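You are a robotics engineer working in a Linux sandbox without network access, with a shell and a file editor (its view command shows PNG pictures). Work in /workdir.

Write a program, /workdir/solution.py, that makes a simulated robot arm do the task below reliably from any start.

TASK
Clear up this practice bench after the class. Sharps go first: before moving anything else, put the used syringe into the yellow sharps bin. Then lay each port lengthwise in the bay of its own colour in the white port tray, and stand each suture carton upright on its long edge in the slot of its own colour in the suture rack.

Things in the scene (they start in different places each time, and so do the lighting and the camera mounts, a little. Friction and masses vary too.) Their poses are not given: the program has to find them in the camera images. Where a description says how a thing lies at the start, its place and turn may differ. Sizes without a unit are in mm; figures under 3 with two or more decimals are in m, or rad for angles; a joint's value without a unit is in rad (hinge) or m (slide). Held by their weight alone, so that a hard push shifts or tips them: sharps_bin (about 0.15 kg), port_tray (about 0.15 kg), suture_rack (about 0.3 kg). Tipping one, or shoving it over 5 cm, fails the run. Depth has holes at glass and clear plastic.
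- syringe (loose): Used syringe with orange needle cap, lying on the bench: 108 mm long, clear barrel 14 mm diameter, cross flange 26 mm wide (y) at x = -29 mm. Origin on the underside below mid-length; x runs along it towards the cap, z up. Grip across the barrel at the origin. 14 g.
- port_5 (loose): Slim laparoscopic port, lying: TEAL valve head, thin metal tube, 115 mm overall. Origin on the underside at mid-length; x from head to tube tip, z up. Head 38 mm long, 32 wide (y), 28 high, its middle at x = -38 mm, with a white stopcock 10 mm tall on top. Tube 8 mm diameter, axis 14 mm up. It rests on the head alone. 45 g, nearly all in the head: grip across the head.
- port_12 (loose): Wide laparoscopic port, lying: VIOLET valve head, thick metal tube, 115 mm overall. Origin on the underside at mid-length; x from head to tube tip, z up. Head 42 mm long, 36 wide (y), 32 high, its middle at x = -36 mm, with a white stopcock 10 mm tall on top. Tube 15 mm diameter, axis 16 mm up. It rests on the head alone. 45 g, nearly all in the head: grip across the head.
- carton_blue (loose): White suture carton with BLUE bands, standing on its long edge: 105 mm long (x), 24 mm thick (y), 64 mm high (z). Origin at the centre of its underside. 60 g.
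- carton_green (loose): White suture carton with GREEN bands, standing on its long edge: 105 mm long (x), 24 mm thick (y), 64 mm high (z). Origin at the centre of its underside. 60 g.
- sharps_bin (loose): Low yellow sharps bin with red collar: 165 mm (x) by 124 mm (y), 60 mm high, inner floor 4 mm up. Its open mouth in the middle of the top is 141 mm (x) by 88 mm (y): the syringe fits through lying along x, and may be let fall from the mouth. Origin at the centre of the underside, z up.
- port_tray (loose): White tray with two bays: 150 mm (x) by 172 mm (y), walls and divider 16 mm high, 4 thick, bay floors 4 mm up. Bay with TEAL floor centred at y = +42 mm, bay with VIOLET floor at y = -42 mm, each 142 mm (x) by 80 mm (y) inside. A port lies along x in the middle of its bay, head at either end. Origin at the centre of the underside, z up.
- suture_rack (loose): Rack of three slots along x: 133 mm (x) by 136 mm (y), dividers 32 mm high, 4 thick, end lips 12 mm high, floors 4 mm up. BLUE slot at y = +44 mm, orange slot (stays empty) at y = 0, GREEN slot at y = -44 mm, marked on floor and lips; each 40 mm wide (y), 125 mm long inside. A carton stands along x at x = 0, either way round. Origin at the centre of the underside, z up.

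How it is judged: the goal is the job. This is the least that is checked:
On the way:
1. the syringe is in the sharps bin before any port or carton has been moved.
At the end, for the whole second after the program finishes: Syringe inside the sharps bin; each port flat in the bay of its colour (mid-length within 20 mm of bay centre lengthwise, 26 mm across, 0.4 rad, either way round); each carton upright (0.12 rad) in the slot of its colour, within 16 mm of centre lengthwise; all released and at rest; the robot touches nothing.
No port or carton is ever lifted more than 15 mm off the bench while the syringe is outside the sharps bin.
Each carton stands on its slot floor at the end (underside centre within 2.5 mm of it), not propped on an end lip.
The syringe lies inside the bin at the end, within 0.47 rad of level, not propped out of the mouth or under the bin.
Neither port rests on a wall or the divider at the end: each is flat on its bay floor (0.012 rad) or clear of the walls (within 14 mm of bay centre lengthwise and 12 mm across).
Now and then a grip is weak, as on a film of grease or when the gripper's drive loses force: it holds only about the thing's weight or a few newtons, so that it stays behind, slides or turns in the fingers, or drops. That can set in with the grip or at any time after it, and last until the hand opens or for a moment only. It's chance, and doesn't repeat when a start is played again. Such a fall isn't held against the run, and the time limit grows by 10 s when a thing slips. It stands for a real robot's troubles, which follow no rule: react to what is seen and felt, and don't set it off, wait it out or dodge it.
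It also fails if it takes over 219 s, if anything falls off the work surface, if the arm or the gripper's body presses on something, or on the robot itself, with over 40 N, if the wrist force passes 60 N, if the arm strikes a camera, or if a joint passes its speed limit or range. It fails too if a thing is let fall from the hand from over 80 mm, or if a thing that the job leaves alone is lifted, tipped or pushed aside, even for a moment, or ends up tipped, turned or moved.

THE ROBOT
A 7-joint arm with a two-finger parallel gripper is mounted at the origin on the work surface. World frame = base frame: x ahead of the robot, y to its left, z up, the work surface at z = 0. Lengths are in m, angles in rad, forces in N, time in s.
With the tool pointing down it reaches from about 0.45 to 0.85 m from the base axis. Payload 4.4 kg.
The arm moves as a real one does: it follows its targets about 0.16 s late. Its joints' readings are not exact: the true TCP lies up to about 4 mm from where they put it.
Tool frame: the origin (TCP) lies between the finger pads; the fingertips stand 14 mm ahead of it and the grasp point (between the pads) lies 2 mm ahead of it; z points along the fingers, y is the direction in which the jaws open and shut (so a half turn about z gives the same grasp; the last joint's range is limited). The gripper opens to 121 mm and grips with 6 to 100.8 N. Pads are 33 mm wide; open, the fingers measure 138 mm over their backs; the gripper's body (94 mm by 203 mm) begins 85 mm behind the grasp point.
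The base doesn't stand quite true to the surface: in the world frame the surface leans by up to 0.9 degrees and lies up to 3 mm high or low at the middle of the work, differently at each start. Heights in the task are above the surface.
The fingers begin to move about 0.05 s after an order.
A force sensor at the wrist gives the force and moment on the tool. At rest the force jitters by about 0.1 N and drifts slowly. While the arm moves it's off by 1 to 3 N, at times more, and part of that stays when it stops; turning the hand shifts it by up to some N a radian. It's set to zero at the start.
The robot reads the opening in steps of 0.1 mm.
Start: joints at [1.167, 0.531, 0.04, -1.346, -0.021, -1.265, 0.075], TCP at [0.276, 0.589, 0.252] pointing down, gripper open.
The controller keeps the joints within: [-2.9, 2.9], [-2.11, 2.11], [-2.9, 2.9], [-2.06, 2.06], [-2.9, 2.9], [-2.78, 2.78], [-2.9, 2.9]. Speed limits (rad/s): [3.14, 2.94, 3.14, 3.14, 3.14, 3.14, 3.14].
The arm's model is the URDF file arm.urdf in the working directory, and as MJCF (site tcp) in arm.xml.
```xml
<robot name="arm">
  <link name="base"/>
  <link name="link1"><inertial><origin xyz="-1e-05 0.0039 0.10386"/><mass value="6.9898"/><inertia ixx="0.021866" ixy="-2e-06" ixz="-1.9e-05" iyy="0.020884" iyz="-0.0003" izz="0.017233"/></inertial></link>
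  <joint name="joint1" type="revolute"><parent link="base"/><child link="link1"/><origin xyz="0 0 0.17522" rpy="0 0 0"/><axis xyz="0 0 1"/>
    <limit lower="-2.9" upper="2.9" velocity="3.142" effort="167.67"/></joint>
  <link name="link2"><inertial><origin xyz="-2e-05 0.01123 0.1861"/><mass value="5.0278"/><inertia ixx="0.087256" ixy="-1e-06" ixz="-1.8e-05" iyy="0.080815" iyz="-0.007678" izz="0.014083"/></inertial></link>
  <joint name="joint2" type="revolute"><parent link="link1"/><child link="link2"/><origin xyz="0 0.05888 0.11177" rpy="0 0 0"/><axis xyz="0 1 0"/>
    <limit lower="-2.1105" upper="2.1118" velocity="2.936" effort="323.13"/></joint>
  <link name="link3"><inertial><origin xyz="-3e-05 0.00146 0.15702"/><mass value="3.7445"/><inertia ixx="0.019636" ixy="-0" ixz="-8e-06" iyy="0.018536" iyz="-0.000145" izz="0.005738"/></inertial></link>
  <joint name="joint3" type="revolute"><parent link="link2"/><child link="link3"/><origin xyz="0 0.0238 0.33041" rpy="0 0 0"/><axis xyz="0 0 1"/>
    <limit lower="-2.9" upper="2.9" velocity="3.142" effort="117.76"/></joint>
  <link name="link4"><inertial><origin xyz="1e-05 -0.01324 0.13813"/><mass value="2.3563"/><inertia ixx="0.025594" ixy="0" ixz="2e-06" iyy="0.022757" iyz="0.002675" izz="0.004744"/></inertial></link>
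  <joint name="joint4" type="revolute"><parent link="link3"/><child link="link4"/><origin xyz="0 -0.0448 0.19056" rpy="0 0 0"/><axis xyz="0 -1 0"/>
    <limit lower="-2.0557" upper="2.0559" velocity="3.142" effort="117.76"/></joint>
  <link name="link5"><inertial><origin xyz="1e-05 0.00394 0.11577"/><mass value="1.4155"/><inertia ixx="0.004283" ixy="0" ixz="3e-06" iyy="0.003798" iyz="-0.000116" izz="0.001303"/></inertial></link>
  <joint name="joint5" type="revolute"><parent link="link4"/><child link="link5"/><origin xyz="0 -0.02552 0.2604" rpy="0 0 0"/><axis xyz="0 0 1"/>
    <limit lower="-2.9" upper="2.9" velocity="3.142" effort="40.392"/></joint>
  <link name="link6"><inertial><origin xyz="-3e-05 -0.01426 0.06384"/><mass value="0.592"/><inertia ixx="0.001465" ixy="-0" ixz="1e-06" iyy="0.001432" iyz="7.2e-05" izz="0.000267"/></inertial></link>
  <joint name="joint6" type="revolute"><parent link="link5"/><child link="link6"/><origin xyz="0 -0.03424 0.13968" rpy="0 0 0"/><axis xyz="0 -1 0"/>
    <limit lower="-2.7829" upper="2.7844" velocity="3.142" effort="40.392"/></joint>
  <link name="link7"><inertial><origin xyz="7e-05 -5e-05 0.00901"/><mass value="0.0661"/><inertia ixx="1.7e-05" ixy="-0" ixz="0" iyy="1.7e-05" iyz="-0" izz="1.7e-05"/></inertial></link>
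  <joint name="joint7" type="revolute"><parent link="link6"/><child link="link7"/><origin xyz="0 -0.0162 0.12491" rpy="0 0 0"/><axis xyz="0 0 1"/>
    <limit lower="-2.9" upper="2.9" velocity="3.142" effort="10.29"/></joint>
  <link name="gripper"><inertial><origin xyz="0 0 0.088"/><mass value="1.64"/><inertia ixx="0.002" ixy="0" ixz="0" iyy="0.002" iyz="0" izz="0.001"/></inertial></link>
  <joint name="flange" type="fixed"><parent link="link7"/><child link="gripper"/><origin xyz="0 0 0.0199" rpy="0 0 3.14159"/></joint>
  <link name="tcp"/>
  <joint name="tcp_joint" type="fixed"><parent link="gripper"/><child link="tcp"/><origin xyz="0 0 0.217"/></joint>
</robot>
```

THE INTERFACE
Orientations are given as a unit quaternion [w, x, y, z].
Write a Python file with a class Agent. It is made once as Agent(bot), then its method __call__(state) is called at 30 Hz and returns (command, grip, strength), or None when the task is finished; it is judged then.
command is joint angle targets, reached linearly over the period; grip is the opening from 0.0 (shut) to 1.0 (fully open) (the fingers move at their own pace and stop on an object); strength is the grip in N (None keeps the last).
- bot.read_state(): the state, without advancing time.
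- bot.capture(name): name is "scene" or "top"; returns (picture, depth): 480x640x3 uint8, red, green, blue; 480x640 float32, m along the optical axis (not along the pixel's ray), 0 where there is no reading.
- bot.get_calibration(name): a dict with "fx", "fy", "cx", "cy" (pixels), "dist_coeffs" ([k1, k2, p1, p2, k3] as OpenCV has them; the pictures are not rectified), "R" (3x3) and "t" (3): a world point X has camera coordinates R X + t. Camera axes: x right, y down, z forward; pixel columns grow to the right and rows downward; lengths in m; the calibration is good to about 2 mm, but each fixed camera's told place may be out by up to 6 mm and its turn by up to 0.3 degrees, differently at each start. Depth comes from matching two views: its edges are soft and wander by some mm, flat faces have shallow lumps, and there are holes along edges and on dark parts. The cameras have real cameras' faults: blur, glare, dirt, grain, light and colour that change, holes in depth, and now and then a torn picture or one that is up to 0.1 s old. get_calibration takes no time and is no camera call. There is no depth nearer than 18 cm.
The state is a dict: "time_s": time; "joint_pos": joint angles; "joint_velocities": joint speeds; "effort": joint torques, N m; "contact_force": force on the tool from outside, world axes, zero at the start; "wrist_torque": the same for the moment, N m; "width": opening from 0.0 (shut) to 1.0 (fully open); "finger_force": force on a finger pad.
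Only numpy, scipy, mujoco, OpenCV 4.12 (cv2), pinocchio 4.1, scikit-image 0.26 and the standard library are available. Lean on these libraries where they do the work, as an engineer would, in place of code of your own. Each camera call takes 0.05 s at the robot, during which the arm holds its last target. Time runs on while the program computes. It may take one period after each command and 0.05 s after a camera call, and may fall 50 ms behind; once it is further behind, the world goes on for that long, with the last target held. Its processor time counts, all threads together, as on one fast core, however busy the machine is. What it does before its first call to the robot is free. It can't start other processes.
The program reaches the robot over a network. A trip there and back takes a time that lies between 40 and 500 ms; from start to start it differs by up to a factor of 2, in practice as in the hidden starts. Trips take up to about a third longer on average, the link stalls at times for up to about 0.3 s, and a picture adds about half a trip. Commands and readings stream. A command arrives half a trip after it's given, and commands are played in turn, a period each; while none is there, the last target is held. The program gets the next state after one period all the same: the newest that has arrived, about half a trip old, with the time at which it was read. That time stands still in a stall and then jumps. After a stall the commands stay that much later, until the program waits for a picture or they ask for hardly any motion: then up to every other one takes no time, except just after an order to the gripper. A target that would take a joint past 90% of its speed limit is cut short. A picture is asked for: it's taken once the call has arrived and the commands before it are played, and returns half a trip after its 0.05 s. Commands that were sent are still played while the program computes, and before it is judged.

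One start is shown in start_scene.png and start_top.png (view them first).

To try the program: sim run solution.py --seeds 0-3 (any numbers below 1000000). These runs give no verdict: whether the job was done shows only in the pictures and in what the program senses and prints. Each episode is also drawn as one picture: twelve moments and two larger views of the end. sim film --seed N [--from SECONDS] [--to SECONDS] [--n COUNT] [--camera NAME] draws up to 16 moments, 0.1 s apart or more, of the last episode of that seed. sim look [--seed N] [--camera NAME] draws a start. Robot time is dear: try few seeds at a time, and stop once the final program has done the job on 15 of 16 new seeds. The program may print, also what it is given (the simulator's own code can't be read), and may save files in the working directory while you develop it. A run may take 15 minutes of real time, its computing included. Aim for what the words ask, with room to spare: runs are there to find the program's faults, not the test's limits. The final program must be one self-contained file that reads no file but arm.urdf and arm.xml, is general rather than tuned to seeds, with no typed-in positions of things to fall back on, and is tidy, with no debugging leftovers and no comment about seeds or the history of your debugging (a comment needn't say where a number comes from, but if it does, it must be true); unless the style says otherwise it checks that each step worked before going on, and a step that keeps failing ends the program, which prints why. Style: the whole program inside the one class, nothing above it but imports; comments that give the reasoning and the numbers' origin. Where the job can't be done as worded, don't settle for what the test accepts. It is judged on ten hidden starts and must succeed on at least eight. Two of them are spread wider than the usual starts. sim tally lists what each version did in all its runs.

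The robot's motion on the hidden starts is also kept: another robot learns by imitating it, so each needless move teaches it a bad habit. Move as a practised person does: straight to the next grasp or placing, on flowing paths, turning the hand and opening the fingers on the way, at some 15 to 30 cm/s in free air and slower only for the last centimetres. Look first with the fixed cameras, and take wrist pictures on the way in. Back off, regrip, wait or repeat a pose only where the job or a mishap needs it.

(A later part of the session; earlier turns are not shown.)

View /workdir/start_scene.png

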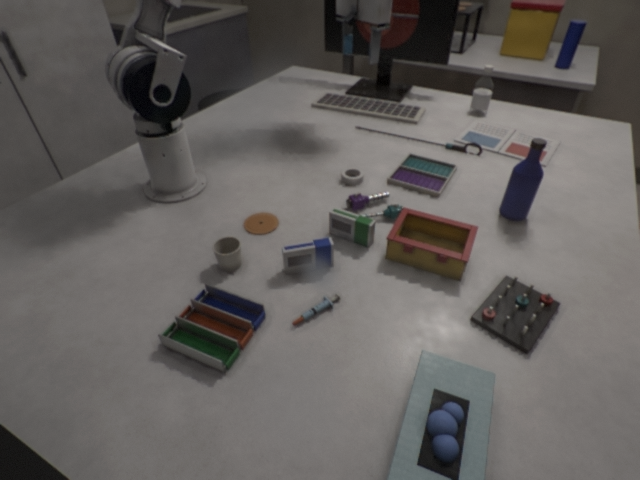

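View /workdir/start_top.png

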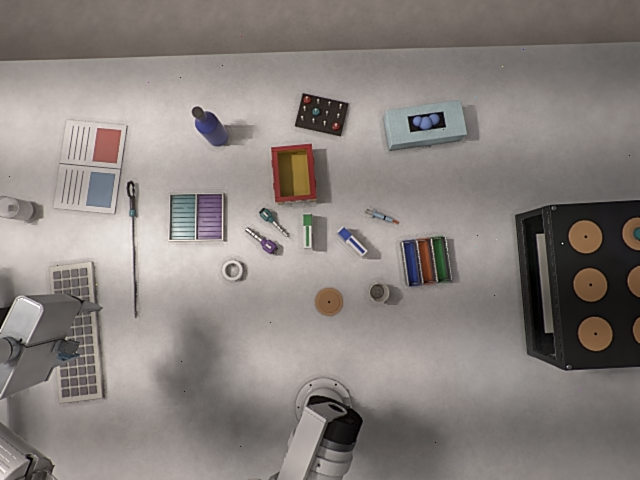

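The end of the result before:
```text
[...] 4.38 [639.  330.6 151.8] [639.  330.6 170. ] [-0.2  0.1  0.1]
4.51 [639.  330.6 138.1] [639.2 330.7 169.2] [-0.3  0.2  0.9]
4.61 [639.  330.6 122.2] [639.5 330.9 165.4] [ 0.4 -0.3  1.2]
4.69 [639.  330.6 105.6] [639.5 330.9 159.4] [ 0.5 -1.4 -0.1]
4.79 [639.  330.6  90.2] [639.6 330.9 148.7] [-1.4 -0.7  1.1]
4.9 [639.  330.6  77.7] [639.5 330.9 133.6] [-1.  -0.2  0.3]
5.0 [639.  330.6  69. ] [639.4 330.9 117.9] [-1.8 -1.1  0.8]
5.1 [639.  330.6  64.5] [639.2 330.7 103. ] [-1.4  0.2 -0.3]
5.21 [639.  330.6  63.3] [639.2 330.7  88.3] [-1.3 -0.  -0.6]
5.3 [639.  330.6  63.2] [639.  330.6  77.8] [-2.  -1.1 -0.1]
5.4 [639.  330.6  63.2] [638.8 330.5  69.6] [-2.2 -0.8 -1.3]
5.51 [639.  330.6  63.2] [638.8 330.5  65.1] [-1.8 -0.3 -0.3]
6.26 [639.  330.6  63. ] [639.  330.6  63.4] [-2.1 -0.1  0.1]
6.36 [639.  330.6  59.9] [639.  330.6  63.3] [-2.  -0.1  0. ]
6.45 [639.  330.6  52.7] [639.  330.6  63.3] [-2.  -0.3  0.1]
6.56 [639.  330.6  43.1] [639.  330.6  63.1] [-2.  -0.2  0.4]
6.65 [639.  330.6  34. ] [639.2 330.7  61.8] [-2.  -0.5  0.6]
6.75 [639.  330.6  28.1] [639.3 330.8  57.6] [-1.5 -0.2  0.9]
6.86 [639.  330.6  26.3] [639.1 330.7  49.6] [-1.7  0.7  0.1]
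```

```bash
cd /workdir; python - <<'E'
import pickle,numpy as np,cv2
out=[]
for s in range(16):
    d=pickle.load(open(f'data/s{s}.pkl','rb'))
    for n in('top','scene'):
        g=[cv2.GaussianBlur(a[0].mean(2),(0,0),1.5) for a in d[n]]; g=[a/a.mean() for a in g]; med=np.median(g,0)
        e=[np.abs(a-med).mean(1) for a in g]
        D=[a[1] for a in d[n]]; ok=(D[0]>0)&(D[1]>0)&(D[0]<1.3); df=(D[0]-D[1])*ok
        print(s,n,[round(float(x.max()),3) for x in e],[a[0].mean((0,1)).round().tolist() for a in d[n]], 'dz %.2f sd %.2f smooth %.2f'%(np.median(df[ok])*1e3,1.48*np.median(abs(df[ok]))*1e3,1.48*np.median(abs(cv2.blur(df,(7,7))[ok]))*1e3))
        for k in range(3): out.append((e[k].max(),d[n][k][0]))
out.sort(key=lambda a:-a[0]); cv2.imwrite('pics/v.png',np.hstack([a[1][...,::-1] for a in out[:3]]))
E
```

View /workdir/pics/v.png

```text
0 top [0.001, 0.0, 0.002] [[139.0, 134.0, 130.0], [139.0, 134.0, 130.0], [142.0, 138.0, 134.0]] dz 0.04 sd 3.55 smooth 1.45
0 scene [0.019, 0.037, 0.113] [[123.0, 123.0, 116.0], [123.0, 123.0, 116.0], [123.0, 124.0, 117.0]] dz -0.03 sd 2.53 smooth 1.38
1 top [0.008, 0.001, 0.001] [[145.0, 145.0, 149.0], [149.0, 149.0, 153.0], [149.0, 149.0, 153.0]] dz 0.01 sd 3.65 smooth 1.50
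1 scene [0.029, 0.012, 0.029] [[114.0, 116.0, 115.0], [114.0, 116.0, 115.0], [113.0, 115.0, 114.0]] dz 0.02 sd 2.49 smooth 1.34
2 top [0.023, 0.041, 0.011] [[120.0, 114.0, 110.0], [119.0, 114.0, 110.0], [120.0, 114.0, 110.0]] dz 0.02 sd 3.63 smooth 1.43
2 scene [0.009, 0.034, 0.015] [[115.0, 114.0, 109.0], [115.0, 114.0, 110.0], [117.0, 116.0, 111.0]] dz -0.02 sd 2.49 smooth 1.32
3 top [0.005, 0.003, 0.004] [[131.0, 124.0, 118.0], [134.0, 126.0, 120.0], [131.0, 123.0, 118.0]] dz 0.08 sd 3.66 smooth 1.48
3 scene [0.008, 0.038, 0.012] [[126.0, 123.0, 117.0], [126.0, 123.0, 117.0], [125.0, 122.0, 116.0]] dz 0.01 sd 2.53 smooth 1.37
4 top [0.062, 0.112, 0.067] [[126.0, 115.0, 111.0], [125.0, 114.0, 110.0], [127.0, 116.0, 112.0]] dz -0.03 sd 3.64 smooth 1.49
4 scene [0.031, 0.117, 0.039] [[127.0, 122.0, 123.0], [127.0, 122.0, 123.0], [128.0, 123.0, 123.0]] dz -0.05 sd 2.56 smooth 1.41
5 top [0.001, 0.0, 0.004] [[150.0, 153.0, 162.0], [150.0, 153.0, 162.0], [153.0, 156.0, 165.0]] dz -0.01 sd 3.60 smooth 1.47
5 scene [0.019, 0.009, 0.029] [[106.0, 105.0, 99.0], [106.0, 105.0, 100.0], [106.0, 105.0, 99.0]] dz -0.02 sd 2.58 smooth 1.42
6 top [0.042, 0.061, 0.075] [[127.0, 119.0, 118.0], [125.0, 118.0, 117.0], [127.0, 119.0, 119.0]] dz -0.04 sd 3.68 smooth 1.46
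6 scene [0.005, 0.004, 0.004] [[126.0, 123.0, 119.0], [125.0, 122.0, 119.0], [126.0, 123.0, 119.0]] dz -0.03 sd 2.58 smooth 1.44
7 top [0.012, 0.01, 0.008] [[127.0, 122.0, 115.0], [129.0, 123.0, 117.0], [132.0, 126.0, 120.0]] dz -0.02 sd 3.57 smooth 1.40
7 scene [0.011, 0.014, 0.017] [[94.0, 93.0, 91.0], [94.0, 93.0, 91.0], [94.0, 93.0, 91.0]] dz -0.05 sd 2.47 smooth 1.36
8 top [0.172, 0.078, 0.075] [[111.0, 105.0, 99.0], [112.0, 106.0, 100.0], [113.0, 107.0, 101.0]] dz -0.00 sd 3.69 smooth 1.51
8 scene [0.001, 0.001, 0.001] [[146.0, 146.0, 144.0], [146.0, 146.0, 144.0], [146.0, 146.0, 144.0]] dz 0.02 sd 2.50 smooth 1.38
9 top [0.007, 0.01, 0.009] [[198.0, 192.0, 184.0], [195.0, 189.0, 181.0], [199.0, 193.0, 185.0]] dz 0.04 sd 3.64 smooth 1.51
9 scene [0.002, 0.002, 0.003] [[124.0, 120.0, 112.0], [123.0, 120.0, 111.0], [124.0, 120.0, 112.0]] dz -0.06 sd 2.52 smooth 1.38
10 top [0.001, 0.003, 0.003] [[148.0, 140.0, 140.0], [150.0, 142.0, 141.0], [146.0, 138.0, 138.0]] dz 0.02 sd 3.66 smooth 1.46
10 scene [0.001, 0.002, 0.001] [[113.0, 113.0, 108.0], [113.0, 113.0, 107.0], [113.0, 113.0, 108.0]] dz 0.01 sd 2.51 smooth 1.35
11 top [0.078, 0.226, 0.077] [[200.0, 197.0, 191.0], [202.0, 199.0, 193.0], [202.0, 199.0, 193.0]] dz -0.01 sd 3.59 smooth 1.44
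11 scene [0.001, 0.001, 0.001] [[105.0, 104.0, 99.0], [105.0, 104.0, 99.0], [105.0, 104.0, 99.0]] dz 0.02 sd 2.51 smooth 1.37
12 top [0.002, 0.001, 0.002] [[153.0, 147.0, 143.0], [152.0, 146.0, 142.0], [153.0, 147.0, 143.0]] dz -0.02 sd 3.58 smooth 1.43
12 scene [0.018, 0.003, 0.003] [[124.0, 125.0, 121.0], [123.0, 124.0, 119.0], [123.0, 124.0, 120.0]] dz -0.03 sd 2.56 smooth 1.40
13 top [0.01, 0.012, 0.007] [[113.0, 110.0, 108.0], [111.0, 108.0, 106.0], [115.0, 112.0, 110.0]] dz 0.02 sd 3.67 smooth 1.49
13 scene [0.002, 0.002, 0.002] [[121.0, 120.0, 120.0], [121.0, 120.0, 119.0], [121.0, 120.0, 120.0]] dz -0.07 sd 2.61 smooth 1.48
14 top [0.052, 0.008, 0.053] [[133.0, 129.0, 127.0], [132.0, 127.0, 126.0], [133.0, 128.0, 126.0]] dz -0.03 sd 3.61 smooth 1.47
14 scene [0.06, 0.01, 0.058] [[118.0, 117.0, 113.0], [118.0, 117.0, 113.0], [118.0, 117.0, 113.0]] dz 0.01 sd 2.54 smooth 1.38
15 top [0.001, 0.001, 0.001] [[128.0, 124.0, 122.0], [129.0, 125.0, 123.0], [129.0, 125.0, 123.0]] dz -0.05 sd 3.56 smooth 1.42
15 scene [0.055, 0.026, 0.025] [[96.0, 96.0, 95.0], [96.0, 97.0, 95.0], [96.0, 97.0, 95.0]] dz 0.06 sd 2.54 smooth 1.40
```

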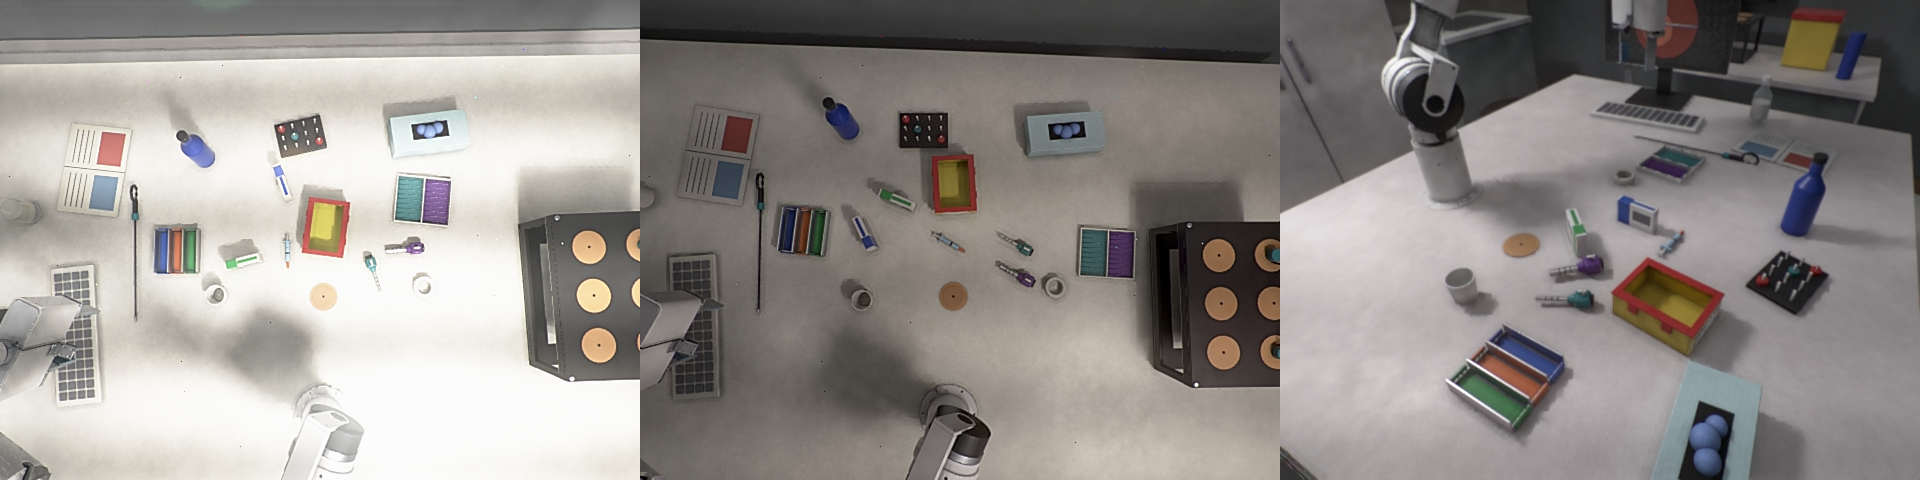

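```bash
cd /workdir; cat > dev/a_head.py <<'E'
import itertools
from types import SimpleNamespace

import cv2
import mujoco
import numpy as np
from scipy import fft, ndimage
from scipy.spatial.transform import Rotation


class Agent:
    """Clears the practice bench: syringe to the bin, then ports to the tray and cartons to the rack.

    Everything is planned in the bench frame, whose plane z = 0 is the bench as the cameras see it.
    Poses are 4x4 matrices. Things are found by drawing simple models of them and matching the
    drawing to both cameras. The arm is too stiff to feel for the bench, so the hand's body is
    measured in the same pictures, which ties the bench frame to the joint readings.
    """

    PERIOD = 1 / 30
    CAMERAS = ("top", "scene")
    HOLDERS = ("bin", "tray", "rack")
    ITEMS = ("syringe", "port_5", "port_12", "carton_blue", "carton_green")

    # Red, green and blue as a share of the bench's own, read from camera pictures.
    COLOURS = {
        "white": (1.0, 1.0, 1.0), "grey": (0.6, 0.6, 0.6), "black": (0.2, 0.2, 0.2),
        "red": (1.0, 0.33, 0.36), "yellow": (0.8, 0.68, 0.22), "orange": (0.9, 0.47, 0.3),
        "teal": (0.25, 0.5, 0.52), "violet": (0.42, 0.22, 0.54), "blue": (0.2, 0.3, 0.75),
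        "green": (0.25, 0.56, 0.3), "clear": (0.72, 0.92, 1.05)}

    # Plan grid: the part of the bench that the hand can come near, in 5 mm cells.
    CELL = 0.005
    GRID_ORIGIN = np.array([0.1, -0.85])
    GRID_SHAPE = (180, 340)
E
cat > dev/c_see.py <<'E'

    # ------------------------------------------------------------------ models

    @staticmethod
    def _shapes():
        """Each thing as boxes (colour, x0, x1, y0, y1, z0, z1) and rods along x (colour, x0, x1,
        radius, axis height), in mm. Sizes are the task's; markings were read from pictures."""
        def port(colour, length, width, height, tube):
            neck, axis = length - 57.5, height / 2
            return [(colour, -53, neck - 3, -width / 2, width / 2, 0, height),
                    ("black", -58, -53, axis - 2, axis), (colour, neck - 3, neck + 4, axis - 2, axis),
                    (colour, neck + 4, neck + 12, tube / 2 + 4, axis), ("grey", neck, 57.5, tube / 2, axis),
                    ("white", -46, neck - 8, -3, 3, height, height + 9)]

        def carton(colour):
            return [("white", -52.5, 52.5, -12, 12, 0, 64), (colour, 17, 47, -12.2, 12.2, -0.2, 64.2),
                    (colour, -48, 14, -5, 5, 63, 64.2), ("grey", -43, 7, -12.2, 12.2, 18, 48)]

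        tray = [("teal", -71, 71, 2, 82, 0, 4), ("violet", -71, 71, -82, -2, 0, 4)]
        tray += [("white", -75, 75, y - 2, y + 2, 0, 16) for y in (-84, 0, 84)]
        tray += [("white", x - 2, x + 2, -86, 86, 0, 16) for x in (-73, 73)]
        rack = [("grey", -66.5, 66.5, y - 2, y + 2, 0, 32) for y in (-66, -22, 22, 66)]
        for colour, y in (("blue", 44), ("orange", 0), ("green", -44)):
            rack += [(colour, -62.5, 62.5, y - 20, y + 20, 0, 4)]
            rack += [(colour, x - 2, x + 2, y - 20, y + 20, 0, 12) for x in (-64.5, 64.5)]
            rack += [(colour, -56, 56, side - 0.3, side + 0.3, 4, 30) for side in (y - 20, y + 20)]
        sharps = [("yellow", -80, 80, -60, 60, 0, 4)]
        for s in (-1, 1):
            sharps += [("yellow", -81, 81, 57 * s, 60 * s, 0, 56), ("yellow", 78 * s, 81 * s, -60, 60, 0, 56),
                       ("red", -82.5, 82.5, 44 * s, 62 * s, 55, 60), ("red", 70.5 * s, 82.5 * s, -62, 62, 55, 60)]
        syringe = [("white", -54, -29, 4, 7), ("clear", -30, -28, -13, 13, 0, 14), ("clear", -29, 30, 7, 7),
                   ("black", -1, 4, 7.2, 7), ("orange", 32, 54, 5, 7)]
        return {"bin": sharps, "tray": tray, "rack": rack, "syringe": syringe,
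                "port_5": port("teal", 38, 32, 28, 8), "port_12": port("violet", 42, 36, 32, 15),
                "carton_blue": carton("blue"), "carton_green": carton("green")}

    def _build_model(self):
        """One MuJoCo model serves for kinematics and for drawing: the arm, bench and things."""
        spec = mujoco.MjSpec.from_file("arm.xml")
        kinds = mujoco.mjtGeom
        spec.worldbody.add_geom(type=kinds.mjGEOM_PLANE, size=[0, 0, 1], rgba=[1, 1, 1, 1])
        # The arm (group 1) only marks what it hides, so generous rods between its joints will do.
        for link, (length, radius) in enumerate(
                [(0.11, 0.11), (0.33, 0.09), (0.19, 0.08), (0.26, 0.075), (0.14, 0.065), (0.03, 0.07)], 1):
            spec.body(f"link{link}").add_geom(type=kinds.mjGEOM_CAPSULE, size=[radius, 0, 0], group=1,
                                              fromto=[0, 0, 0, 0, 0, length])
        hand = spec.body("gripper")
        hand.add_geom(type=kinds.mjGEOM_CAPSULE, size=[0.033, 0, 0], group=1, fromto=[0, 0, -0.14, 0, 0, 0])
        hand.add_geom(type=kinds.mjGEOM_BOX, size=[0.033, 0.103, 0.066], pos=[0, 0, 0.066], group=1)
        hand.add_geom(type=kinds.mjGEOM_BOX, size=[0.02, 0.016, 0.02], pos=[0.047, 0, 0.112], group=1)
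        for side in ("left", "right"):
            finger = hand.add_body(name=side, pos=[0, 0, 0.182])
            finger.add_geom(type=kinds.mjGEOM_BOX, size=[0.0165, 0.005, 0.05], group=1)
        self.extent = {}
        for name, parts in self._shapes().items():
            body = spec.worldbody.add_body(name=name, mocap=True)
            corners = []
            for colour, *size in parts:
                size, rgba = np.array(size) / 1000, [*self.COLOURS[colour], 1]
                if len(size) == 6:
                    low, high = size[::2], size[1::2]
                    body.add_geom(type=kinds.mjGEOM_BOX, pos=(low + high) / 2, size=abs(high - low) / 2, rgba=rgba)
                else:
                    x0, x1, radius, z = size
                    low, high = [x0, -radius, z - radius], [x1, radius, z + radius]
                    body.add_geom(type=kinds.mjGEOM_CYLINDER, size=[radius, 0, 0], fromto=[x0, 0, z, x1, 0, z], rgba=rgba)
                corners += [low, high]
            self.extent[name] = np.array(list(itertools.product(*zip(np.min(corners, 0), np.max(corners, 0)))))
        self.model = spec.compile()
        self.data = mujoco.MjData(self.model)

    @staticmethod
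    def _pose(position=(0, 0, 0), **turn):
        """A pose from a position and turns about the fixed axes, in the order given."""
        pose = np.eye(4)
        pose[:3, 3] = position
        if turn:
            pose[:3, :3] = Rotation.from_euler("".join(turn), list(turn.values())).as_matrix().reshape(3, 3)
        return pose

    @staticmethod
    def _apply(pose, points):
        return np.asarray(points) @ pose[:3, :3].T + pose[:3, 3]

    @staticmethod
    def _heading(pose):
        return np.arctan2(pose[1, 0], pose[0, 0])

    def _stage(self, poses, state=None):
        """Set the model for drawing. Things without a pose go under the bench."""
        for name in self.extent:
            pose = poses[name] if name in poses else self._pose((0, 0, -1))
            index = self.model.body(name).mocapid[0]
            self.data.mocap_pos[index] = pose[:3, 3]
            mujoco.mju_mat2Quat(self.data.mocap_quat[index], pose[:3, :3].ravel())
        if state is not None:
            self.data.qpos[:] = state["joint_pos"]
            for side, sign in (("left", 1), ("right", -1)):
                self.model.body(side).pos[1] = sign * (state["width"] * self.STROKE / 2 + 0.005)
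        mujoco.mj_kinematics(self.model, self.data)

    def _cast(self, eye, rays, arm=False):
        """Cast rays into the staged model: the point, colour and body that each one meets."""
        flat = np.ascontiguousarray(rays, float).reshape(-1)
        count = len(flat) // 3
        geom, reach = np.zeros(count, np.int32), np.zeros(count)
        groups = np.array([not arm, arm, 0, 0, 0, 0], np.uint8)
        mujoco.mj_multiRay(self.model, self.data, eye, flat, groups, True, -1, geom, reach, None, count, 10.0)
        geom, reach = geom.reshape(rays.shape[:-1]), reach.reshape(rays.shape[:-1])
        body = np.where(geom < 0, 0, self.model.geom_bodyid[geom])
        return eye + rays * reach[..., None], self.model.geom_rgba[geom, :3], body

    # ------------------------------------------------------------------ pictures

    def _make_camera(self, name):
        told = self.bot.get_calibration(name)
        matrix = np.array([[told["fx"], 0, told["cx"]], [0, told["fy"], told["cy"]], [0, 0, 1]])
        lens = np.asarray(told["dist_coeffs"], float)
        pixels = np.dstack(np.meshgrid(np.arange(640.0), np.arange(480.0)))
        rays = cv2.undistortPoints(pixels.reshape(-1, 1, 2), matrix, lens).reshape(480, 640, 2)
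        pose = np.eye(4)
        pose[:3, :3] = np.transpose(told["R"])
        pose[:3, 3] = -pose[:3, :3] @ told["t"]
        rays = np.dstack([rays, np.ones((480, 640))]).astype(np.float32)
        return SimpleNamespace(name=name, matrix=matrix, lens=lens, rays=rays, told=pose, pose=pose.copy())

    def _project(self, camera, points):
        local = self._apply(np.linalg.inv(camera.pose), points)
        return cv2.projectPoints(local, np.zeros(3), np.zeros(3), camera.matrix, camera.lens)[0][:, 0]

    def _cloud(self, camera, depth, step=1):
        """Depth readings as points in the bench frame; a hole gives the camera's own place."""
        local = camera.rays[::step, ::step] * depth[::step, ::step, None]
        return cv2.transform(local, camera.pose[:3])

    def _level(self, camera, depth):
        """Turn and lift the camera about the middle of the work until it sees the bench at z = 0."""
        points = self._cloud(camera, depth, 4).reshape(-1, 3) - self.MIDDLE
        points = points[(abs(points) < (0.28, 0.55, 0.04)).all(1)]
        basis = np.c_[points[:, :2], np.ones(len(points))]
        near = np.ones(len(points), bool)
        for _ in range(7):
            plane = np.linalg.lstsq(basis[near], points[near, 2], rcond=None)[0]
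            error = points[:, 2] - basis @ plane
            near = abs(error) < 2.3 * error[near].std()
        camera.pose = (self._pose(self.MIDDLE, x=-plane[1], y=plane[0])
                       @ self._pose(-self.MIDDLE - (0, 0, plane[2])) @ camera.pose)

    def _develop(self, camera, picture, depth, state):
        """A view: height over the bench, and colour as a share of the bare bench's nearby, which
        takes out the light's colour, flicker bands and soft shadows."""
        points = self._cloud(camera, depth)
        rgb = picture.astype(np.float32)
        small = cv2.resize(rgb, (80, 60), interpolation=cv2.INTER_AREA)
        bare = abs(points[4::8, 4::8, 2]) < 0.006
        white = np.median(small[bare], axis=0)
        bare &= np.linalg.norm(self._chroma(small / white), axis=2) < 0.08
        weight = bare[..., None].astype(np.float32)
        local = ((cv2.GaussianBlur(small * weight, (0, 0), 4) + 0.01 * white)
                 / (cv2.GaussianBlur(weight, (0, 0), 4)[..., None] + 0.01))
        return SimpleNamespace(camera=camera, state=state, depth=depth, valid=(depth > 0).astype(np.float32),
                               height=points[..., 2], rgb=rgb / cv2.resize(local, (640, 480)))

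    @staticmethod
    def _chroma(rgb):
        """Two opponent colour channels over brightness; the 0.2 keeps grain in dark parts small."""
        mixed = cv2.transform(rgb, np.array([[0.71, -0.71, 0], [0.41, 0.41, -0.82], [1 / 3, 1 / 3, 1 / 3]]))
        return mixed[..., :2] / (mixed[..., 2:] + 0.2)

    def _features(self, rgb, height, valid, colour_blur, height_blur):
        """Blurred chroma and height, scaled so that a unit is about as telling in each."""
        chroma = self._chroma(cv2.GaussianBlur(rgb, (0, 0), colour_blur))
        height = (cv2.GaussianBlur(height * valid, (0, 0), height_blur)
                  / (cv2.GaussianBlur(valid, (0, 0), height_blur) + 1e-4))
        return np.dstack([chroma / 0.06, height / self.HEIGHT_UNIT])

    # ------------------------------------------------------------------ matching models to pictures

    def _patch(self, view, name, pose, margin):
        """The part of a view round a thing, with its rays and the pixels that the arm leaves in sight."""
        pixels = self._project(view.camera, self._apply(pose, self.extent[name]))
        low = np.clip(pixels.min(0) - margin, 0, (632, 472)).astype(int)
        high = np.clip(pixels.max(0) + margin, low + 8, (640, 480)).astype(int)
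        window = np.s_[low[1]:high[1], low[0]:high[0]]
        eye, turn = view.camera.pose[:3, 3].copy(), view.camera.pose[:3, :3]
        rays = view.camera.rays[window]
        self._stage({}, view.state)
        hidden = (self._cast(eye, rays[::2, ::2] @ turn.T, arm=True)[2] > 0).astype(np.uint8)
        hidden = cv2.dilate(cv2.resize(hidden, rays.shape[1::-1], interpolation=cv2.INTER_NEAREST), np.ones((5, 5)))
        # Rays are dithered within their pixels, so that drawn edges move smoothly with the pose.
        rays = (rays + self.dither[window] / view.camera.matrix[0, 0]) @ turn.T
        return SimpleNamespace(view=view, eye=eye, rays=rays, open=hidden == 0, rgb=view.rgb[window],
                               height=view.height[window], valid=view.valid[window])

    def _draw(self, patch, poses, blur):
        """Features of the models as the camera would show them, and the points and bodies drawn."""
        self._stage(poses)
        points, rgb, body = self._cast(patch.eye, patch.rays)
        # The cameras' own softness: about 0.9 pixel in colour and 1.5 in depth.
        features = self._features(rgb, points[..., 2].astype(np.float32), np.ones_like(patch.valid),
                                  np.hypot(blur, 0.9), np.hypot(blur, 1.5))
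        return features, points, body

    def _fit(self, name, pose, views, free=(0, 1, 5), blurs=(2.5, 1.5, 1.0, 1.0)):
        """Gauss-Newton fit of a thing's drawing to the views, from coarse blur to fine.

        `free` picks among shifts along x, y, z and turns about them. Returns the pose, its
        information matrix, a match score (1 is perfect, 0 no trace) and the share in sight.
        """
        free, others = list(free), {k: v for k, v in self.poses.items() if k != name}
        patches = [self._patch(view, name, pose, 4 + 2 * blurs[0]) for view in views]
        own_id = self.model.body(name).id
        # A step of more than about 8 mm or 0.15 rad would leave the range where gradients hold.
        limit = np.array([0.008] * 3 + [0.15] * 3)[free]
        for blur in blurs:
            centre = self._apply(pose, self.extent[name].mean(0))
            information, gradient, drawings = np.diag(limit ** -2), np.zeros(len(free)), []
            for patch in patches:
                drawn, points, body = self._draw(patch, {**others, name: pose}, blur)
                own = body == own_id
                if not (own & patch.open).any():
                    drawings.append(None)
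                    continue
                seen = self._features(patch.rgb, patch.height, patch.valid, blur, blur)
                # A pixel beside the outline moves with the nearest drawn point.
                gap, nearest = ndimage.distance_transform_edt(~own, return_indices=True)
                used = (gap < 1.5 + 1.5 * blur) & patch.open
                drawings.append((drawn, seen, used, (own & patch.open).sum() / own.sum()))
                spot = points[nearest[0][used], nearest[1][used]]
                motion = np.dstack([np.tile(np.eye(3), (len(spot), 1, 1)),
                                    np.cross(np.eye(3), (spot - centre)[:, None]).transpose(0, 2, 1)])[..., free]
                turn = patch.view.camera.pose[:3, :3]
                local, shift = (spot - patch.eye) @ turn, turn.T @ motion
                flow = ((shift[:, :2] - (local[:, :2] / local[:, 2:])[..., None] * shift[:, 2:])
                        * (patch.view.camera.matrix[0, 0] / local[:, 2])[:, None, None])
                slope = np.stack(np.gradient(drawn, axis=(1, 0)), -1)[used]
                jacobian = -slope @ flow
                cover = cv2.GaussianBlur(own.astype(np.float32), (0, 0), np.hypot(blur, 1.5))[used]
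                jacobian[:, 2] += motion[:, 2] * cover[:, None] / self.HEIGHT_UNIT
                # Glare and dirt on the lens wash colours out, so their strength is fitted too.
                want, got = drawn[used], seen[used]
                gain = np.clip((want * got)[:, :2].sum() / ((want[:, :2] ** 2).sum() + 1), 0.3, 1.3)
                scale = np.array([gain, gain, 1])
                error = got - want * scale
                weight = 1 / (1 + (error / 2) ** 2)
                weight[:, 2] *= patch.valid[used]
                jacobian = (jacobian * scale[:, None]).reshape(-1, len(free))
                information += jacobian.T @ (jacobian * weight.reshape(-1, 1))
                gradient += jacobian.T @ (error * weight).ravel()
            step = np.zeros(6)
            step[free] = np.clip(np.linalg.solve(information, gradient), -limit, limit)
            moved = self._pose(centre + step[:3])
            moved[:3, :3] = Rotation.from_rotvec(step[3:]).as_matrix()
            pose = moved @ self._pose(-centre) @ pose
        # Score: how well what the thing adds to the drawing agrees with what the rest leaves unexplained.
        sums, in_sight = np.full((3, 3), 1e-6), 0.0
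        for patch, drawing in zip(patches, drawings):
            if drawing is not None:
                drawn, seen, used, share = drawing
                empty = self._draw(patch, others, blurs[-1])[0]
                added, left = (drawn - empty)[used], np.clip((seen - empty)[used], -12, 12)
                added[:, 2] *= patch.valid[used]
                left[:, 2] *= patch.valid[used]
                sums += [(added * left).sum(0), (added ** 2).sum(0), (left ** 2).sum(0)]
                in_sight = max(in_sight, share)
        both, added, left = np.c_[sums[:, :2].sum(1), sums[:, 2]]
        match = np.clip(both / np.sqrt(added * (left + 0.03 * added)), 0, 1)
        return SimpleNamespace(pose=pose, information=information, score=np.sqrt(match.prod()), in_sight=in_sight, match=match)

    def _cells(self, points):
        """Plan grid indices of points, clipped to the grid."""
        cells = np.floor((points[..., :2] - self.GRID_ORIGIN) / self.CELL).astype(int)
        return np.clip(cells[..., 0], 0, self.GRID_SHAPE[0] - 1), np.clip(cells[..., 1], 0, self.GRID_SHAPE[1] - 1)

    def _plan_view(self, view):
        """The view's features laid out on the plan grid, as if seen from straight above."""
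        features = self._features(view.rgb, view.height, view.valid, 0.7, 0.7)
        points = self._cloud(view.camera, view.depth)
        used = view.height < 0.15
        index, size = np.ravel_multi_index(self._cells(points[used]), self.GRID_SHAPE), np.prod(self.GRID_SHAPE)
        count = np.bincount(index, minlength=size) + 1e-3
        return np.array([(np.bincount(index, channel, size) / count).reshape(self.GRID_SHAPE)
                         for channel in features[used].T], np.float32)

    def _template(self, name, rest):
        """Plan features of a thing in a resting pose and its mask, at each of the searched headings."""
        half = int(np.linalg.norm(self._apply(rest, self.extent[name])[:, :2], axis=1).max() / self.CELL) + 3
        line = np.arange(-half, half + 1) * self.CELL
        x, y = np.meshgrid(line, line, indexing="ij")
        self._stage({name: rest})
        points, rgb, body = self._cast(np.array([0, 0, 5.0]), np.dstack([x, y, np.full_like(x, -5)]))
        features = self._features(rgb, points[..., 2].astype(np.float32), np.ones(x.shape, np.float32), 0.7, 0.9)
        mask = cv2.dilate((body > 0).astype(np.float32), np.ones((5, 5)))
        stack = np.dstack([features * mask[..., None], mask])
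        return np.array([cv2.warpAffine(stack, cv2.getRotationMatrix2D((half, half), np.degrees(heading), 1), x.shape)
                         for heading in self.HEADINGS]).transpose(0, 3, 1, 2)

    def _candidates(self, name, rest, plan, count):
        """The best few places and headings for a resting pose, by correlation over the plan."""
        template = self._template(name, rest)
        half = template.shape[-1] // 2
        x, y = np.indices(self.GRID_SHAPE) * self.CELL + (self.GRID_ORIGIN + self.CELL / 2)[:, None, None]
        within = (np.hypot(x, y) > self.REACH[0]) & (np.hypot(x, y) < self.REACH[1])
        # Only cells where there is something to see are tried.
        rows, columns = np.nonzero(within & (cv2.blur(np.linalg.norm(plan, axis=0), (3, 3)) > 0.8))
        padded = np.pad(plan, ((0, 0), (half, half), (half, half)))
        stride = 2 if name in self.HOLDERS else 1
        keep = (rows % stride == 0) & (columns % stride == 0)
        rows, columns = rows[keep], columns[keep]
        windows = np.lib.stride_tricks.sliding_window_view(padded, template.shape[-2:], (1, 2))
        windows = windows[..., ::stride, ::stride][:, rows, columns].reshape(3, len(rows), -1)
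        template = template[..., ::stride, ::stride].reshape(len(template), 4, -1).transpose(1, 2, 0)
        both, seen, drawn = windows @ template[:3], windows ** 2 @ template[3], (template[:3] ** 2).sum(1)
        colour = both[:2].sum(0) / np.sqrt(drawn[:2].sum(0) * (seen[:2].sum(0) + 0.03 * drawn[:2].sum(0)))
        score = colour + 2 * both[2] / (seen[2] + drawn[2])
        found = []
        for _ in range(count if len(rows) else 0):
            cell, turn = np.unravel_index(score.argmax(), score.shape)
            place = (x[rows[cell], columns[cell]], y[rows[cell], columns[cell]], 0)
            found.append((score[cell, turn] / 2, self._pose(place, z=self.HEADINGS[turn]) @ rest))
            close = np.hypot(rows - rows[cell], columns - columns[cell]) < 6
            score[np.ix_(close, np.cos(self.HEADINGS - self.HEADINGS[turn]) > 0)] = -1
        return found
E
cat > dev/t1.py <<'E'
import pickle,sys,time,os
os.environ['OMP_NUM_THREADS']=os.environ['OPENBLAS_NUM_THREADS']='1'
import numpy as np
src=open('dev/a_head.py').read()+'''
    STROKE=.121; MIDDLE=np.array([.58,0,0]); HEIGHT_UNIT=.007; REACH=(.3,.9); HEADINGS=np.linspace(0,2*np.pi,36,endpoint=False)
'''+open('dev/c_see.py').read()
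exec(src); cv2.setNumThreads(1)
np.set_printoptions(precision=2,suppress=True,linewidth=200)
class Bot:
    def __init__(s,d): s.d=d
    def get_calibration(s,n): return s.d['cal'][n]
def load(s,k=0):
    d=pickle.load(open(f'data/s{s}.pkl','rb')); a=Agent(); a.bot=Bot(d); a._build_model(); a.poses={}
    i,j=np.indices((480,640)); a.dither=np.dstack([(i*.7549+j*.5698)%1-.5,(i*.4302+j*.2451+.3)%1-.5,i*0.])
    a.cams=[a._make_camera(n) for n in a.CAMERAS]; V=[]
    for c in a.cams:
        a._level(c,d[c.name][k][1]); V.append(a._develop(c,*d[c.name][k],d['state']))
    return a,V
if __name__=='__main__':
  res={}
  for s in range(int(sys.argv[1]),int(sys.argv[2])):
    a,V=load(s); t=time.time(); plan=a._plan_view(V[0]); print('seed',s,'plan %.3f'%(time.time()-t)); r={}
    for n in a.HOLDERS+a.ITEMS:
        t=time.time(); C=a._candidates(n,np.eye(4),plan,3); t1=time.time()
        f=a._fit(n,C[0][1],V[:1]); t2=time.time(); a.poses[n]=f.pose; r[n]=[f]
        print(' ',n.ljust(13),np.array([c[0] for c in C]),f.pose[:2,3]*1000,round(a._heading(f.pose),2),f.match,'t %.3f %.3f'%(t1-t,t2-t1))
    res[s]=dict(a.poses)
  pickle.dump(res,open('data/poses.pkl','wb'))
E
python dev/t1.py 0 16
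```

```text
seed 0 plan 0.033
  bin           [0.89 0.89 0.77] [ 534.89 -305.83] -0.15 [0.97 0.96] t 0.040 0.019
  tray          [0.89 0.76 0.73] [456.   447.53] 0.07 [0.95 0.92] t 0.022 0.017
  rack          [0.86 0.76 0.69] [654.15  20.41] -0.16 [0.82 0.91] t 0.014 0.016
  syringe       [0.81 0.68 0.65] [462.89 105.49] -0.07 [0.87 0.92] t 0.162 0.007
  port_5        [0.91 0.85 0.76] [437.   256.79] 0.9 [0.84 0.97] t 0.087 0.009
  port_12       [0.95 0.88 0.8 ] [ 521.57 -129.59] 2.33 [0.95 0.97] t 0.073 0.009
  carton_blue   [0.92 0.85 0.7 ] [ 675.81 -142.36] 1.2 [0.95 0.97] t 0.054 0.009
  carton_green  [0.9  0.83 0.67] [628.05 223.86] -1.17 [0.91 0.98] t 0.054 0.009
seed 1 plan 0.026
  bin           [0.85 0.85 0.69] [496.97 427.64] -3.01 [0.96 0.97] t 0.018 0.020
  tray          [0.88 0.76 0.73] [ 478.67 -300.49] -0.03 [0.97 0.89] t 0.022 0.020
  rack          [0.86 0.77 0.77] [671.02 -90.26] 0.01 [0.93 0.91] t 0.019 0.018
  syringe       [0.89 0.66 0.66] [459.61  94.74] -0.18 [0.95 0.93] t 0.101 0.006
  port_5        [0.93 0.86 0.79] [ 623.09 -276.19] -2.17 [0.96 0.96] t 0.086 0.009
  port_12       [0.94 0.86 0.76] [441.86 -93.07] 1.27 [0.94 0.96] t 0.069 0.009
  carton_blue   [0.9  0.83 0.68] [558.49 236.39] -0.29 [0.91 0.98] t 0.054 0.008
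  carton_green  [0.93 0.86 0.69] [652.31 160.  ] -1.69 [0.94 0.97] t 0.055 0.008
seed 2 plan 0.024
  bin           [0.91 0.91 0.79] [694.4   90.88] 3.02 [0.97 0.95] t 0.015 0.018
  tray          [0.87 0.74 0.69] [564.53 424.7 ] -0.14 [0.94 0.86] t 0.016 0.018
  rack          [0.86 0.79 0.78] [ 652.13 -305.93] -0.1 [0.92 0.9 ] t 0.013 0.016
  syringe       [0.86 0.65 0.64] [479.69  26.46] 0.23 [0.96 0.93] t 0.062 0.007
  port_5        [0.96 0.88 0.73] [359.96 231.54] -1.83 [0.95 0.97] t 0.068 0.008
  port_12       [0.95 0.88 0.77] [565.5  212.67] -1.43 [0.94 0.97] t 0.069 0.007
  carton_blue   [0.91 0.83 0.69] [ 554.78 -162.87] -2.88 [0.96 0.97] t 0.057 0.009
  carton_green  [0.91 0.85 0.71] [ 387.46 -223.34] -0.13 [0.95 0.97] t 0.053 0.007
seed 3 plan 0.026
  bin           [0.88 0.88 0.74] [439.64 291.24] 0.03 [0.96 0.97] t 0.018 0.017
  tray          [0.88 0.74 0.71] [ 451.18 -424.05] -0.1 [0.97 0.86] t 0.020 0.020
  rack          [0.83 0.74 0.68] [652.3   53.72] 0.01 [0.85 0.9 ] t 0.015 0.015
  syringe       [0.84 0.63 0.62] [585.44 -81.51] 2.15 [0.94 0.87] t 0.066 0.008
  port_5        [0.83 0.75 0.58] [567.51 215.9 ] 1.2 [0.76 0.93] t 0.170 0.008
  port_12       [0.95 0.89 0.82] [ 544.37 -257.67] -0.52 [0.95 0.97] t 0.076 0.009
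  carton_blue   [0.92 0.87 0.69] [448.85 136.03] 0.89 [0.94 0.97] t 0.056 0.008
  carton_green  [0.93 0.87 0.65] [503.67  21.2 ] 0.34 [0.95 0.97] t 0.059 0.007
seed 4 plan 0.022
  bin           [0.91 0.91 0.8 ] [ 693.5  -104.49] 3.02 [0.97 0.94] t 0.014 0.016
  tray          [0.89 0.76 0.76] [472.36 452.45] -0.1 [0.97 0.89] t 0.015 0.018
  rack          [0.82 0.76 0.73] [ 521.89 -359.08] -0.01 [0.85 0.9 ] t 0.015 0.018
  syringe       [0.84 0.61 0.61] [620.73  96.78] 1.45 [0.93 0.87] t 0.063 0.007
  port_5        [0.86 0.78 0.76] [ 508.6  -180.84] -2.61 [0.77 0.97] t 0.073 0.008
  port_12       [0.92 0.87 0.81] [484.24 -97.51] -2.25 [0.9  0.97] t 0.074 0.008
  carton_blue   [0.89 0.82 0.68] [514.09 123.98] 3.08 [0.92 0.98] t 0.058 0.007
  carton_green  [0.93 0.86 0.68] [427.59  -8.93] -0.78 [0.94 0.98] t 0.056 0.008
seed 5 plan 0.023
  bin           [0.88 0.88 0.75] [ 552.02 -412.43] 3.07 [0.97 0.97] t 0.016 0.016
  tray          [0.91 0.75 0.7 ] [657.69   2.58] -0.14 [0.97 0.9 ] t 0.017 0.020
  rack          [0.83 0.74 0.74] [553.79 443.69] -0.09 [0.88 0.93] t 0.015 0.017
  syringe       [0.85 0.65 0.59] [ 533.43 -216.51] 1.43 [0.96 0.86] t 0.060 0.006
  port_5        [0.94 0.9  0.76] [530.09 166.68] 2.74 [0.92 0.97] t 0.078 0.008
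  port_12       [0.94 0.9  0.79] [471.57  20.24] 0.71 [0.96 0.97] t 0.078 0.009
  carton_blue   [0.93 0.86 0.71] [386.89 244.01] 1.91 [0.94 0.98] t 0.058 0.007
  carton_green  [0.92 0.84 0.71] [ 465.09 -164.04] -1.71 [0.95 0.98] t 0.054 0.008
seed 6 plan 0.024
  bin           [0.87 0.87 0.76] [ 508.36 -483.19] -0.03 [0.96 0.97] t 0.016 0.018
  tray          [0.89 0.78 0.75] [684.78  89.48] -0.05 [0.97 0.88] t 0.016 0.017
  rack          [0.84 0.79 0.76] [554.79 383.5 ] 0.11 [0.92 0.93] t 0.014 0.016
  syringe       [0.89 0.65 0.63] [522.04 154.69] 2.6 [0.96 0.94] t 0.063 0.007
  port_5        [0.92 0.87 0.77] [ 659.72 -231.11] -0.06 [0.95 0.97] t 0.070 0.007
  port_12       [0.94 0.87 0.84] [ 565.02 -105.84] 0.88 [0.96 0.96] t 0.072 0.009
  carton_blue   [0.89 0.82 0.69] [520.57 231.01] -0.07 [0.91 0.98] t 0.061 0.008
  carton_green  [0.92 0.87 0.72] [427.72 -97.55] 2.92 [0.96 0.97] t 0.059 0.007
seed 7 plan 0.024
  bin           [0.86 0.86 0.73] [ 578.81 -396.84] 3.06 [0.97 0.96] t 0.017 0.020
  tray          [0.91 0.78 0.76] [558.93 300.84] 0.1 [0.97 0.9 ] t 0.016 0.019
  rack          [0.86 0.8  0.77] [639.52  14.62] -0.06 [0.93 0.93] t 0.015 0.016
  syringe       [0.88 0.64 0.63] [ 555.12 -161.18] -1.62 [0.96 0.9 ] t 0.131 0.007
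  port_5        [0.95 0.88 0.78] [579.94 137.06] 3.11 [0.94 0.96] t 0.091 0.008
  port_12       [0.95 0.89 0.79] [431.99 -18.7 ] -2.15 [0.96 0.97] t 0.071 0.009
  carton_blue   [0.93 0.88 0.7 ] [429.47 130.94] 1.1 [0.97 0.97] t 0.058 0.008
  carton_green  [0.9  0.84 0.71] [ 480.12 -195.45] -1.56 [0.95 0.98] t 0.056 0.008
seed 8 plan 0.023
  bin           [0.91 0.91 0.81] [682.44  -1.18] 0.08 [0.97 0.97] t 0.014 0.015
  tray          [0.9  0.76 0.75] [ 489.34 -474.97] -0.04 [0.96 0.89] t 0.015 0.015
  rack          [0.83 0.77 0.76] [532.39 444.24] -0.08 [0.9  0.94] t 0.013 0.016
  syringe       [0.89 0.69 0.61] [509.21   8.84] -2.07 [0.95 0.92] t 0.057 0.008
  port_5        [0.93 0.84 0.78] [ 510.48 -188.17] 1.18 [0.92 0.97] t 0.076 0.008
  port_12       [0.93 0.86 0.77] [ 416.42 -196.12] 1.15 [0.94 0.96] t 0.068 0.008
  carton_blue   [0.91 0.86 0.7 ] [528.12 257.96] -2.7 [0.94 0.98] t 0.051 0.008
  carton_green  [0.92 0.86 0.69] [630.15 166.09] 1.18 [0.96 0.97] t 0.051 0.008
seed 9 plan 0.022
  bin           [0.86 0.86 0.74] [ 601.97 -375.84] 0.08 [0.97 0.97] t 0.015 0.017
  tray          [0.9  0.78 0.75] [600.47 326.08] 0.12 [0.97 0.9 ] t 0.016 0.018
  rack          [0.89 0.81 0.72] [683.44  11.19] -0.14 [0.92 0.92] t 0.013 0.014
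  syringe       [0.89 0.69 0.64] [536.59 -96.4 ] 1.0 [0.95 0.92] t 0.057 0.007
  port_5        [0.93 0.89 0.72] [ 486.78 -229.31] 1.42 [0.94 0.97] t 0.080 0.007
  port_12       [0.94 0.88 0.81] [509.53 -12.19] 1.12 [0.94 0.96] t 0.070 0.008
  carton_blue   [0.91 0.86 0.69] [466.12 165.57] -2.37 [0.93 0.98] t 0.052 0.008
  carton_green  [0.91 0.84 0.7 ] [565.89 135.96] -3.03 [0.94 0.97] t 0.052 0.008
seed 10 plan 0.022
  bin           [0.87 0.87 0.75] [ 450.04 -310.91] -0.11 [0.96 0.96] t 0.014 0.017
  tray          [0.9  0.77 0.77] [543.93 366.81] 0.1 [0.97 0.92] t 0.015 0.017
  rack          [0.88 0.81 0.77] [663.07 -34.61] -0.05 [0.93 0.93] t 0.012 0.013
  syringe       [0.86 0.66 0.65] [438.26 -64.07] -0.11 [0.95 0.79] t 0.055 0.006
  port_5        [0.93 0.84 0.78] [ 452.67 -164.43] -2.83 [0.96 0.94] t 0.067 0.007
  port_12       [0.95 0.88 0.85] [589.38 143.46] 1.78 [0.94 0.97] t 0.067 0.007
  carton_blue   [0.91 0.85 0.69] [ 673.55 -167.78] -2.87 [0.96 0.97] t 0.050 0.008
  carton_green  [0.91 0.86 0.67] [406.05 141.43] 2.13 [0.95 0.96] t 0.051 0.008
seed 11 plan 0.022
  bin           [0.88 0.88 0.78] [551.12 -13.58] 3.01 [0.95 0.96] t 0.014 0.016
  tray          [0.9  0.75 0.74] [ 639.69 -312.32] -0.11 [0.95 0.91] t 0.016 0.017
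  rack          [0.81 0.74 0.71] [486.71 441.21] 0.01 [0.89 0.93] t 0.013 0.015
  syringe       [0.83 0.62 0.59] [484.72 103.98] -3.14 [0.95 0.82] t 0.135 0.006
  port_5        [0.92 0.86 0.74] [ 413.83 -160.32] -2.8 [0.88 0.96] t 0.085 0.007
  port_12       [0.91 0.84 0.72] [ 485.63 -249.56] 1.66 [0.91 0.94] t 0.069 0.007
  carton_blue   [0.92 0.85 0.71] [692.4  115.47] 0.34 [0.93 0.97] t 0.053 0.008
  carton_green  [0.91 0.85 0.72] [453.04 233.25] 1.83 [0.95 0.97] t 0.052 0.007
seed 12 plan 0.023
  bin           [0.84 0.84 0.73] [ 485.31 -460.79] 3.04 [0.93 0.97] t 0.017 0.021
  tray          [0.91 0.76 0.76] [447.71 422.82] -0.12 [0.97 0.92] t 0.016 0.020
  rack          [0.88 0.81 0.77] [622.86  78.29] 0.01 [0.93 0.93] t 0.013 0.015
  syringe       [0.83 0.66 0.64] [585.38 237.91] -2.22 [0.96 0.79] t 0.059 0.008
  port_5        [0.94 0.89 0.82] [578.94 326.1 ] 0.89 [0.96 0.96] t 0.071 0.009
  port_12       [0.95 0.9  0.77] [ 663.69 -185.69] 2.63 [0.95 0.97] t 0.072 0.008
  carton_blue   [0.92 0.85 0.69] [437.5   42.02] 0.28 [0.97 0.97] t 0.052 0.008
  carton_green  [0.91 0.84 0.71] [ 571.87 -210.76] -0.79 [0.96 0.97] t 0.054 0.008
seed 13 plan 0.022
  bin           [0.85 0.85 0.72] [ 540.71 -436.64] -0.07 [0.97 0.97] t 0.015 0.017
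  tray          [0.89 0.75 0.7 ] [608.09 388.77] -0.16 [0.9 0.9] t 0.016 0.019
  rack          [0.87 0.79 0.77] [715.43  92.99] 0.09 [0.92 0.91] t 0.013 0.018
  syringe       [0.89 0.66 0.65] [466.56 156.3 ] -1.05 [0.95 0.9 ] t 0.061 0.008
  port_5        [0.91 0.84 0.75] [437.98  30.91] 3.12 [0.95 0.93] t 0.071 0.006
  port_12       [0.92 0.87 0.81] [536.45 164.84] 1.85 [0.91 0.96] t 0.066 0.008
  carton_blue   [0.92 0.85 0.72] [ 463.74 -166.74] -1.39 [0.96 0.98] t 0.052 0.007
  carton_green  [0.92 0.84 0.72] [ 582.89 -231.21] 0.2 [0.95 0.98] t 0.052 0.007
seed 14 plan 0.025
  bin           [0.9  0.9  0.75] [430.74 297.18] -3.04 [0.97 0.97] t 0.016 0.018
  tray          [0.88 0.77 0.72] [ 485.67 -470.82] 0.07 [0.97 0.88] t 0.020 0.022
  rack          [0.88 0.77 0.77] [692.35 -89.83] -0.13 [0.92 0.92] t 0.017 0.018
  syringe       [0.9  0.66 0.66] [ 550.87 -297.06] 2.72 [0.96 0.93] t 0.063 0.007
  port_5        [0.92 0.8  0.67] [ 403.49 -189.5 ] -0.02 [0.96 0.95] t 0.083 0.008
  port_12       [0.94 0.88 0.79] [623.11 111.98] 3.02 [0.94 0.96] t 0.077 0.008
  carton_blue   [0.92 0.85 0.69] [486.01 143.32] 0.02 [0.95 0.98] t 0.054 0.007
  carton_green  [0.93 0.85 0.7 ] [528.68  13.27] 2.51 [0.95 0.98] t 0.052 0.008
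seed 15 plan 0.022
  bin           [0.94 0.94 0.79] [616.64 -38.15] -0.14 [0.97 0.96] t 0.015 0.017
  tray          [0.87 0.71 0.69] [ 434.45 -283.92] -0.05 [0.95 0.87] t 0.016 0.018
  rack          [0.87 0.78 0.75] [492.36 316.53] 0.11 [0.91 0.93] t 0.014 0.018
  syringe       [0.88 0.66 0.61] [ 607.75 -259.18] -2.3 [0.92 0.87] t 0.124 0.007
  port_5        [0.96 0.9  0.88] [564.68 129.13] 2.21 [0.96 0.98] t 0.086 0.008
  port_12       [0.93 0.86 0.7 ] [ 491.68 -153.41] -0.21 [0.95 0.93] t 0.067 0.008
  carton_blue   [0.92 0.85 0.7 ] [625.64 235.95] 1.5 [0.95 0.98] t 0.054 0.008
  carton_green  [0.93 0.86 0.68] [402.  169.7] 2.76 [0.95 0.98] t 0.055 0.008
```

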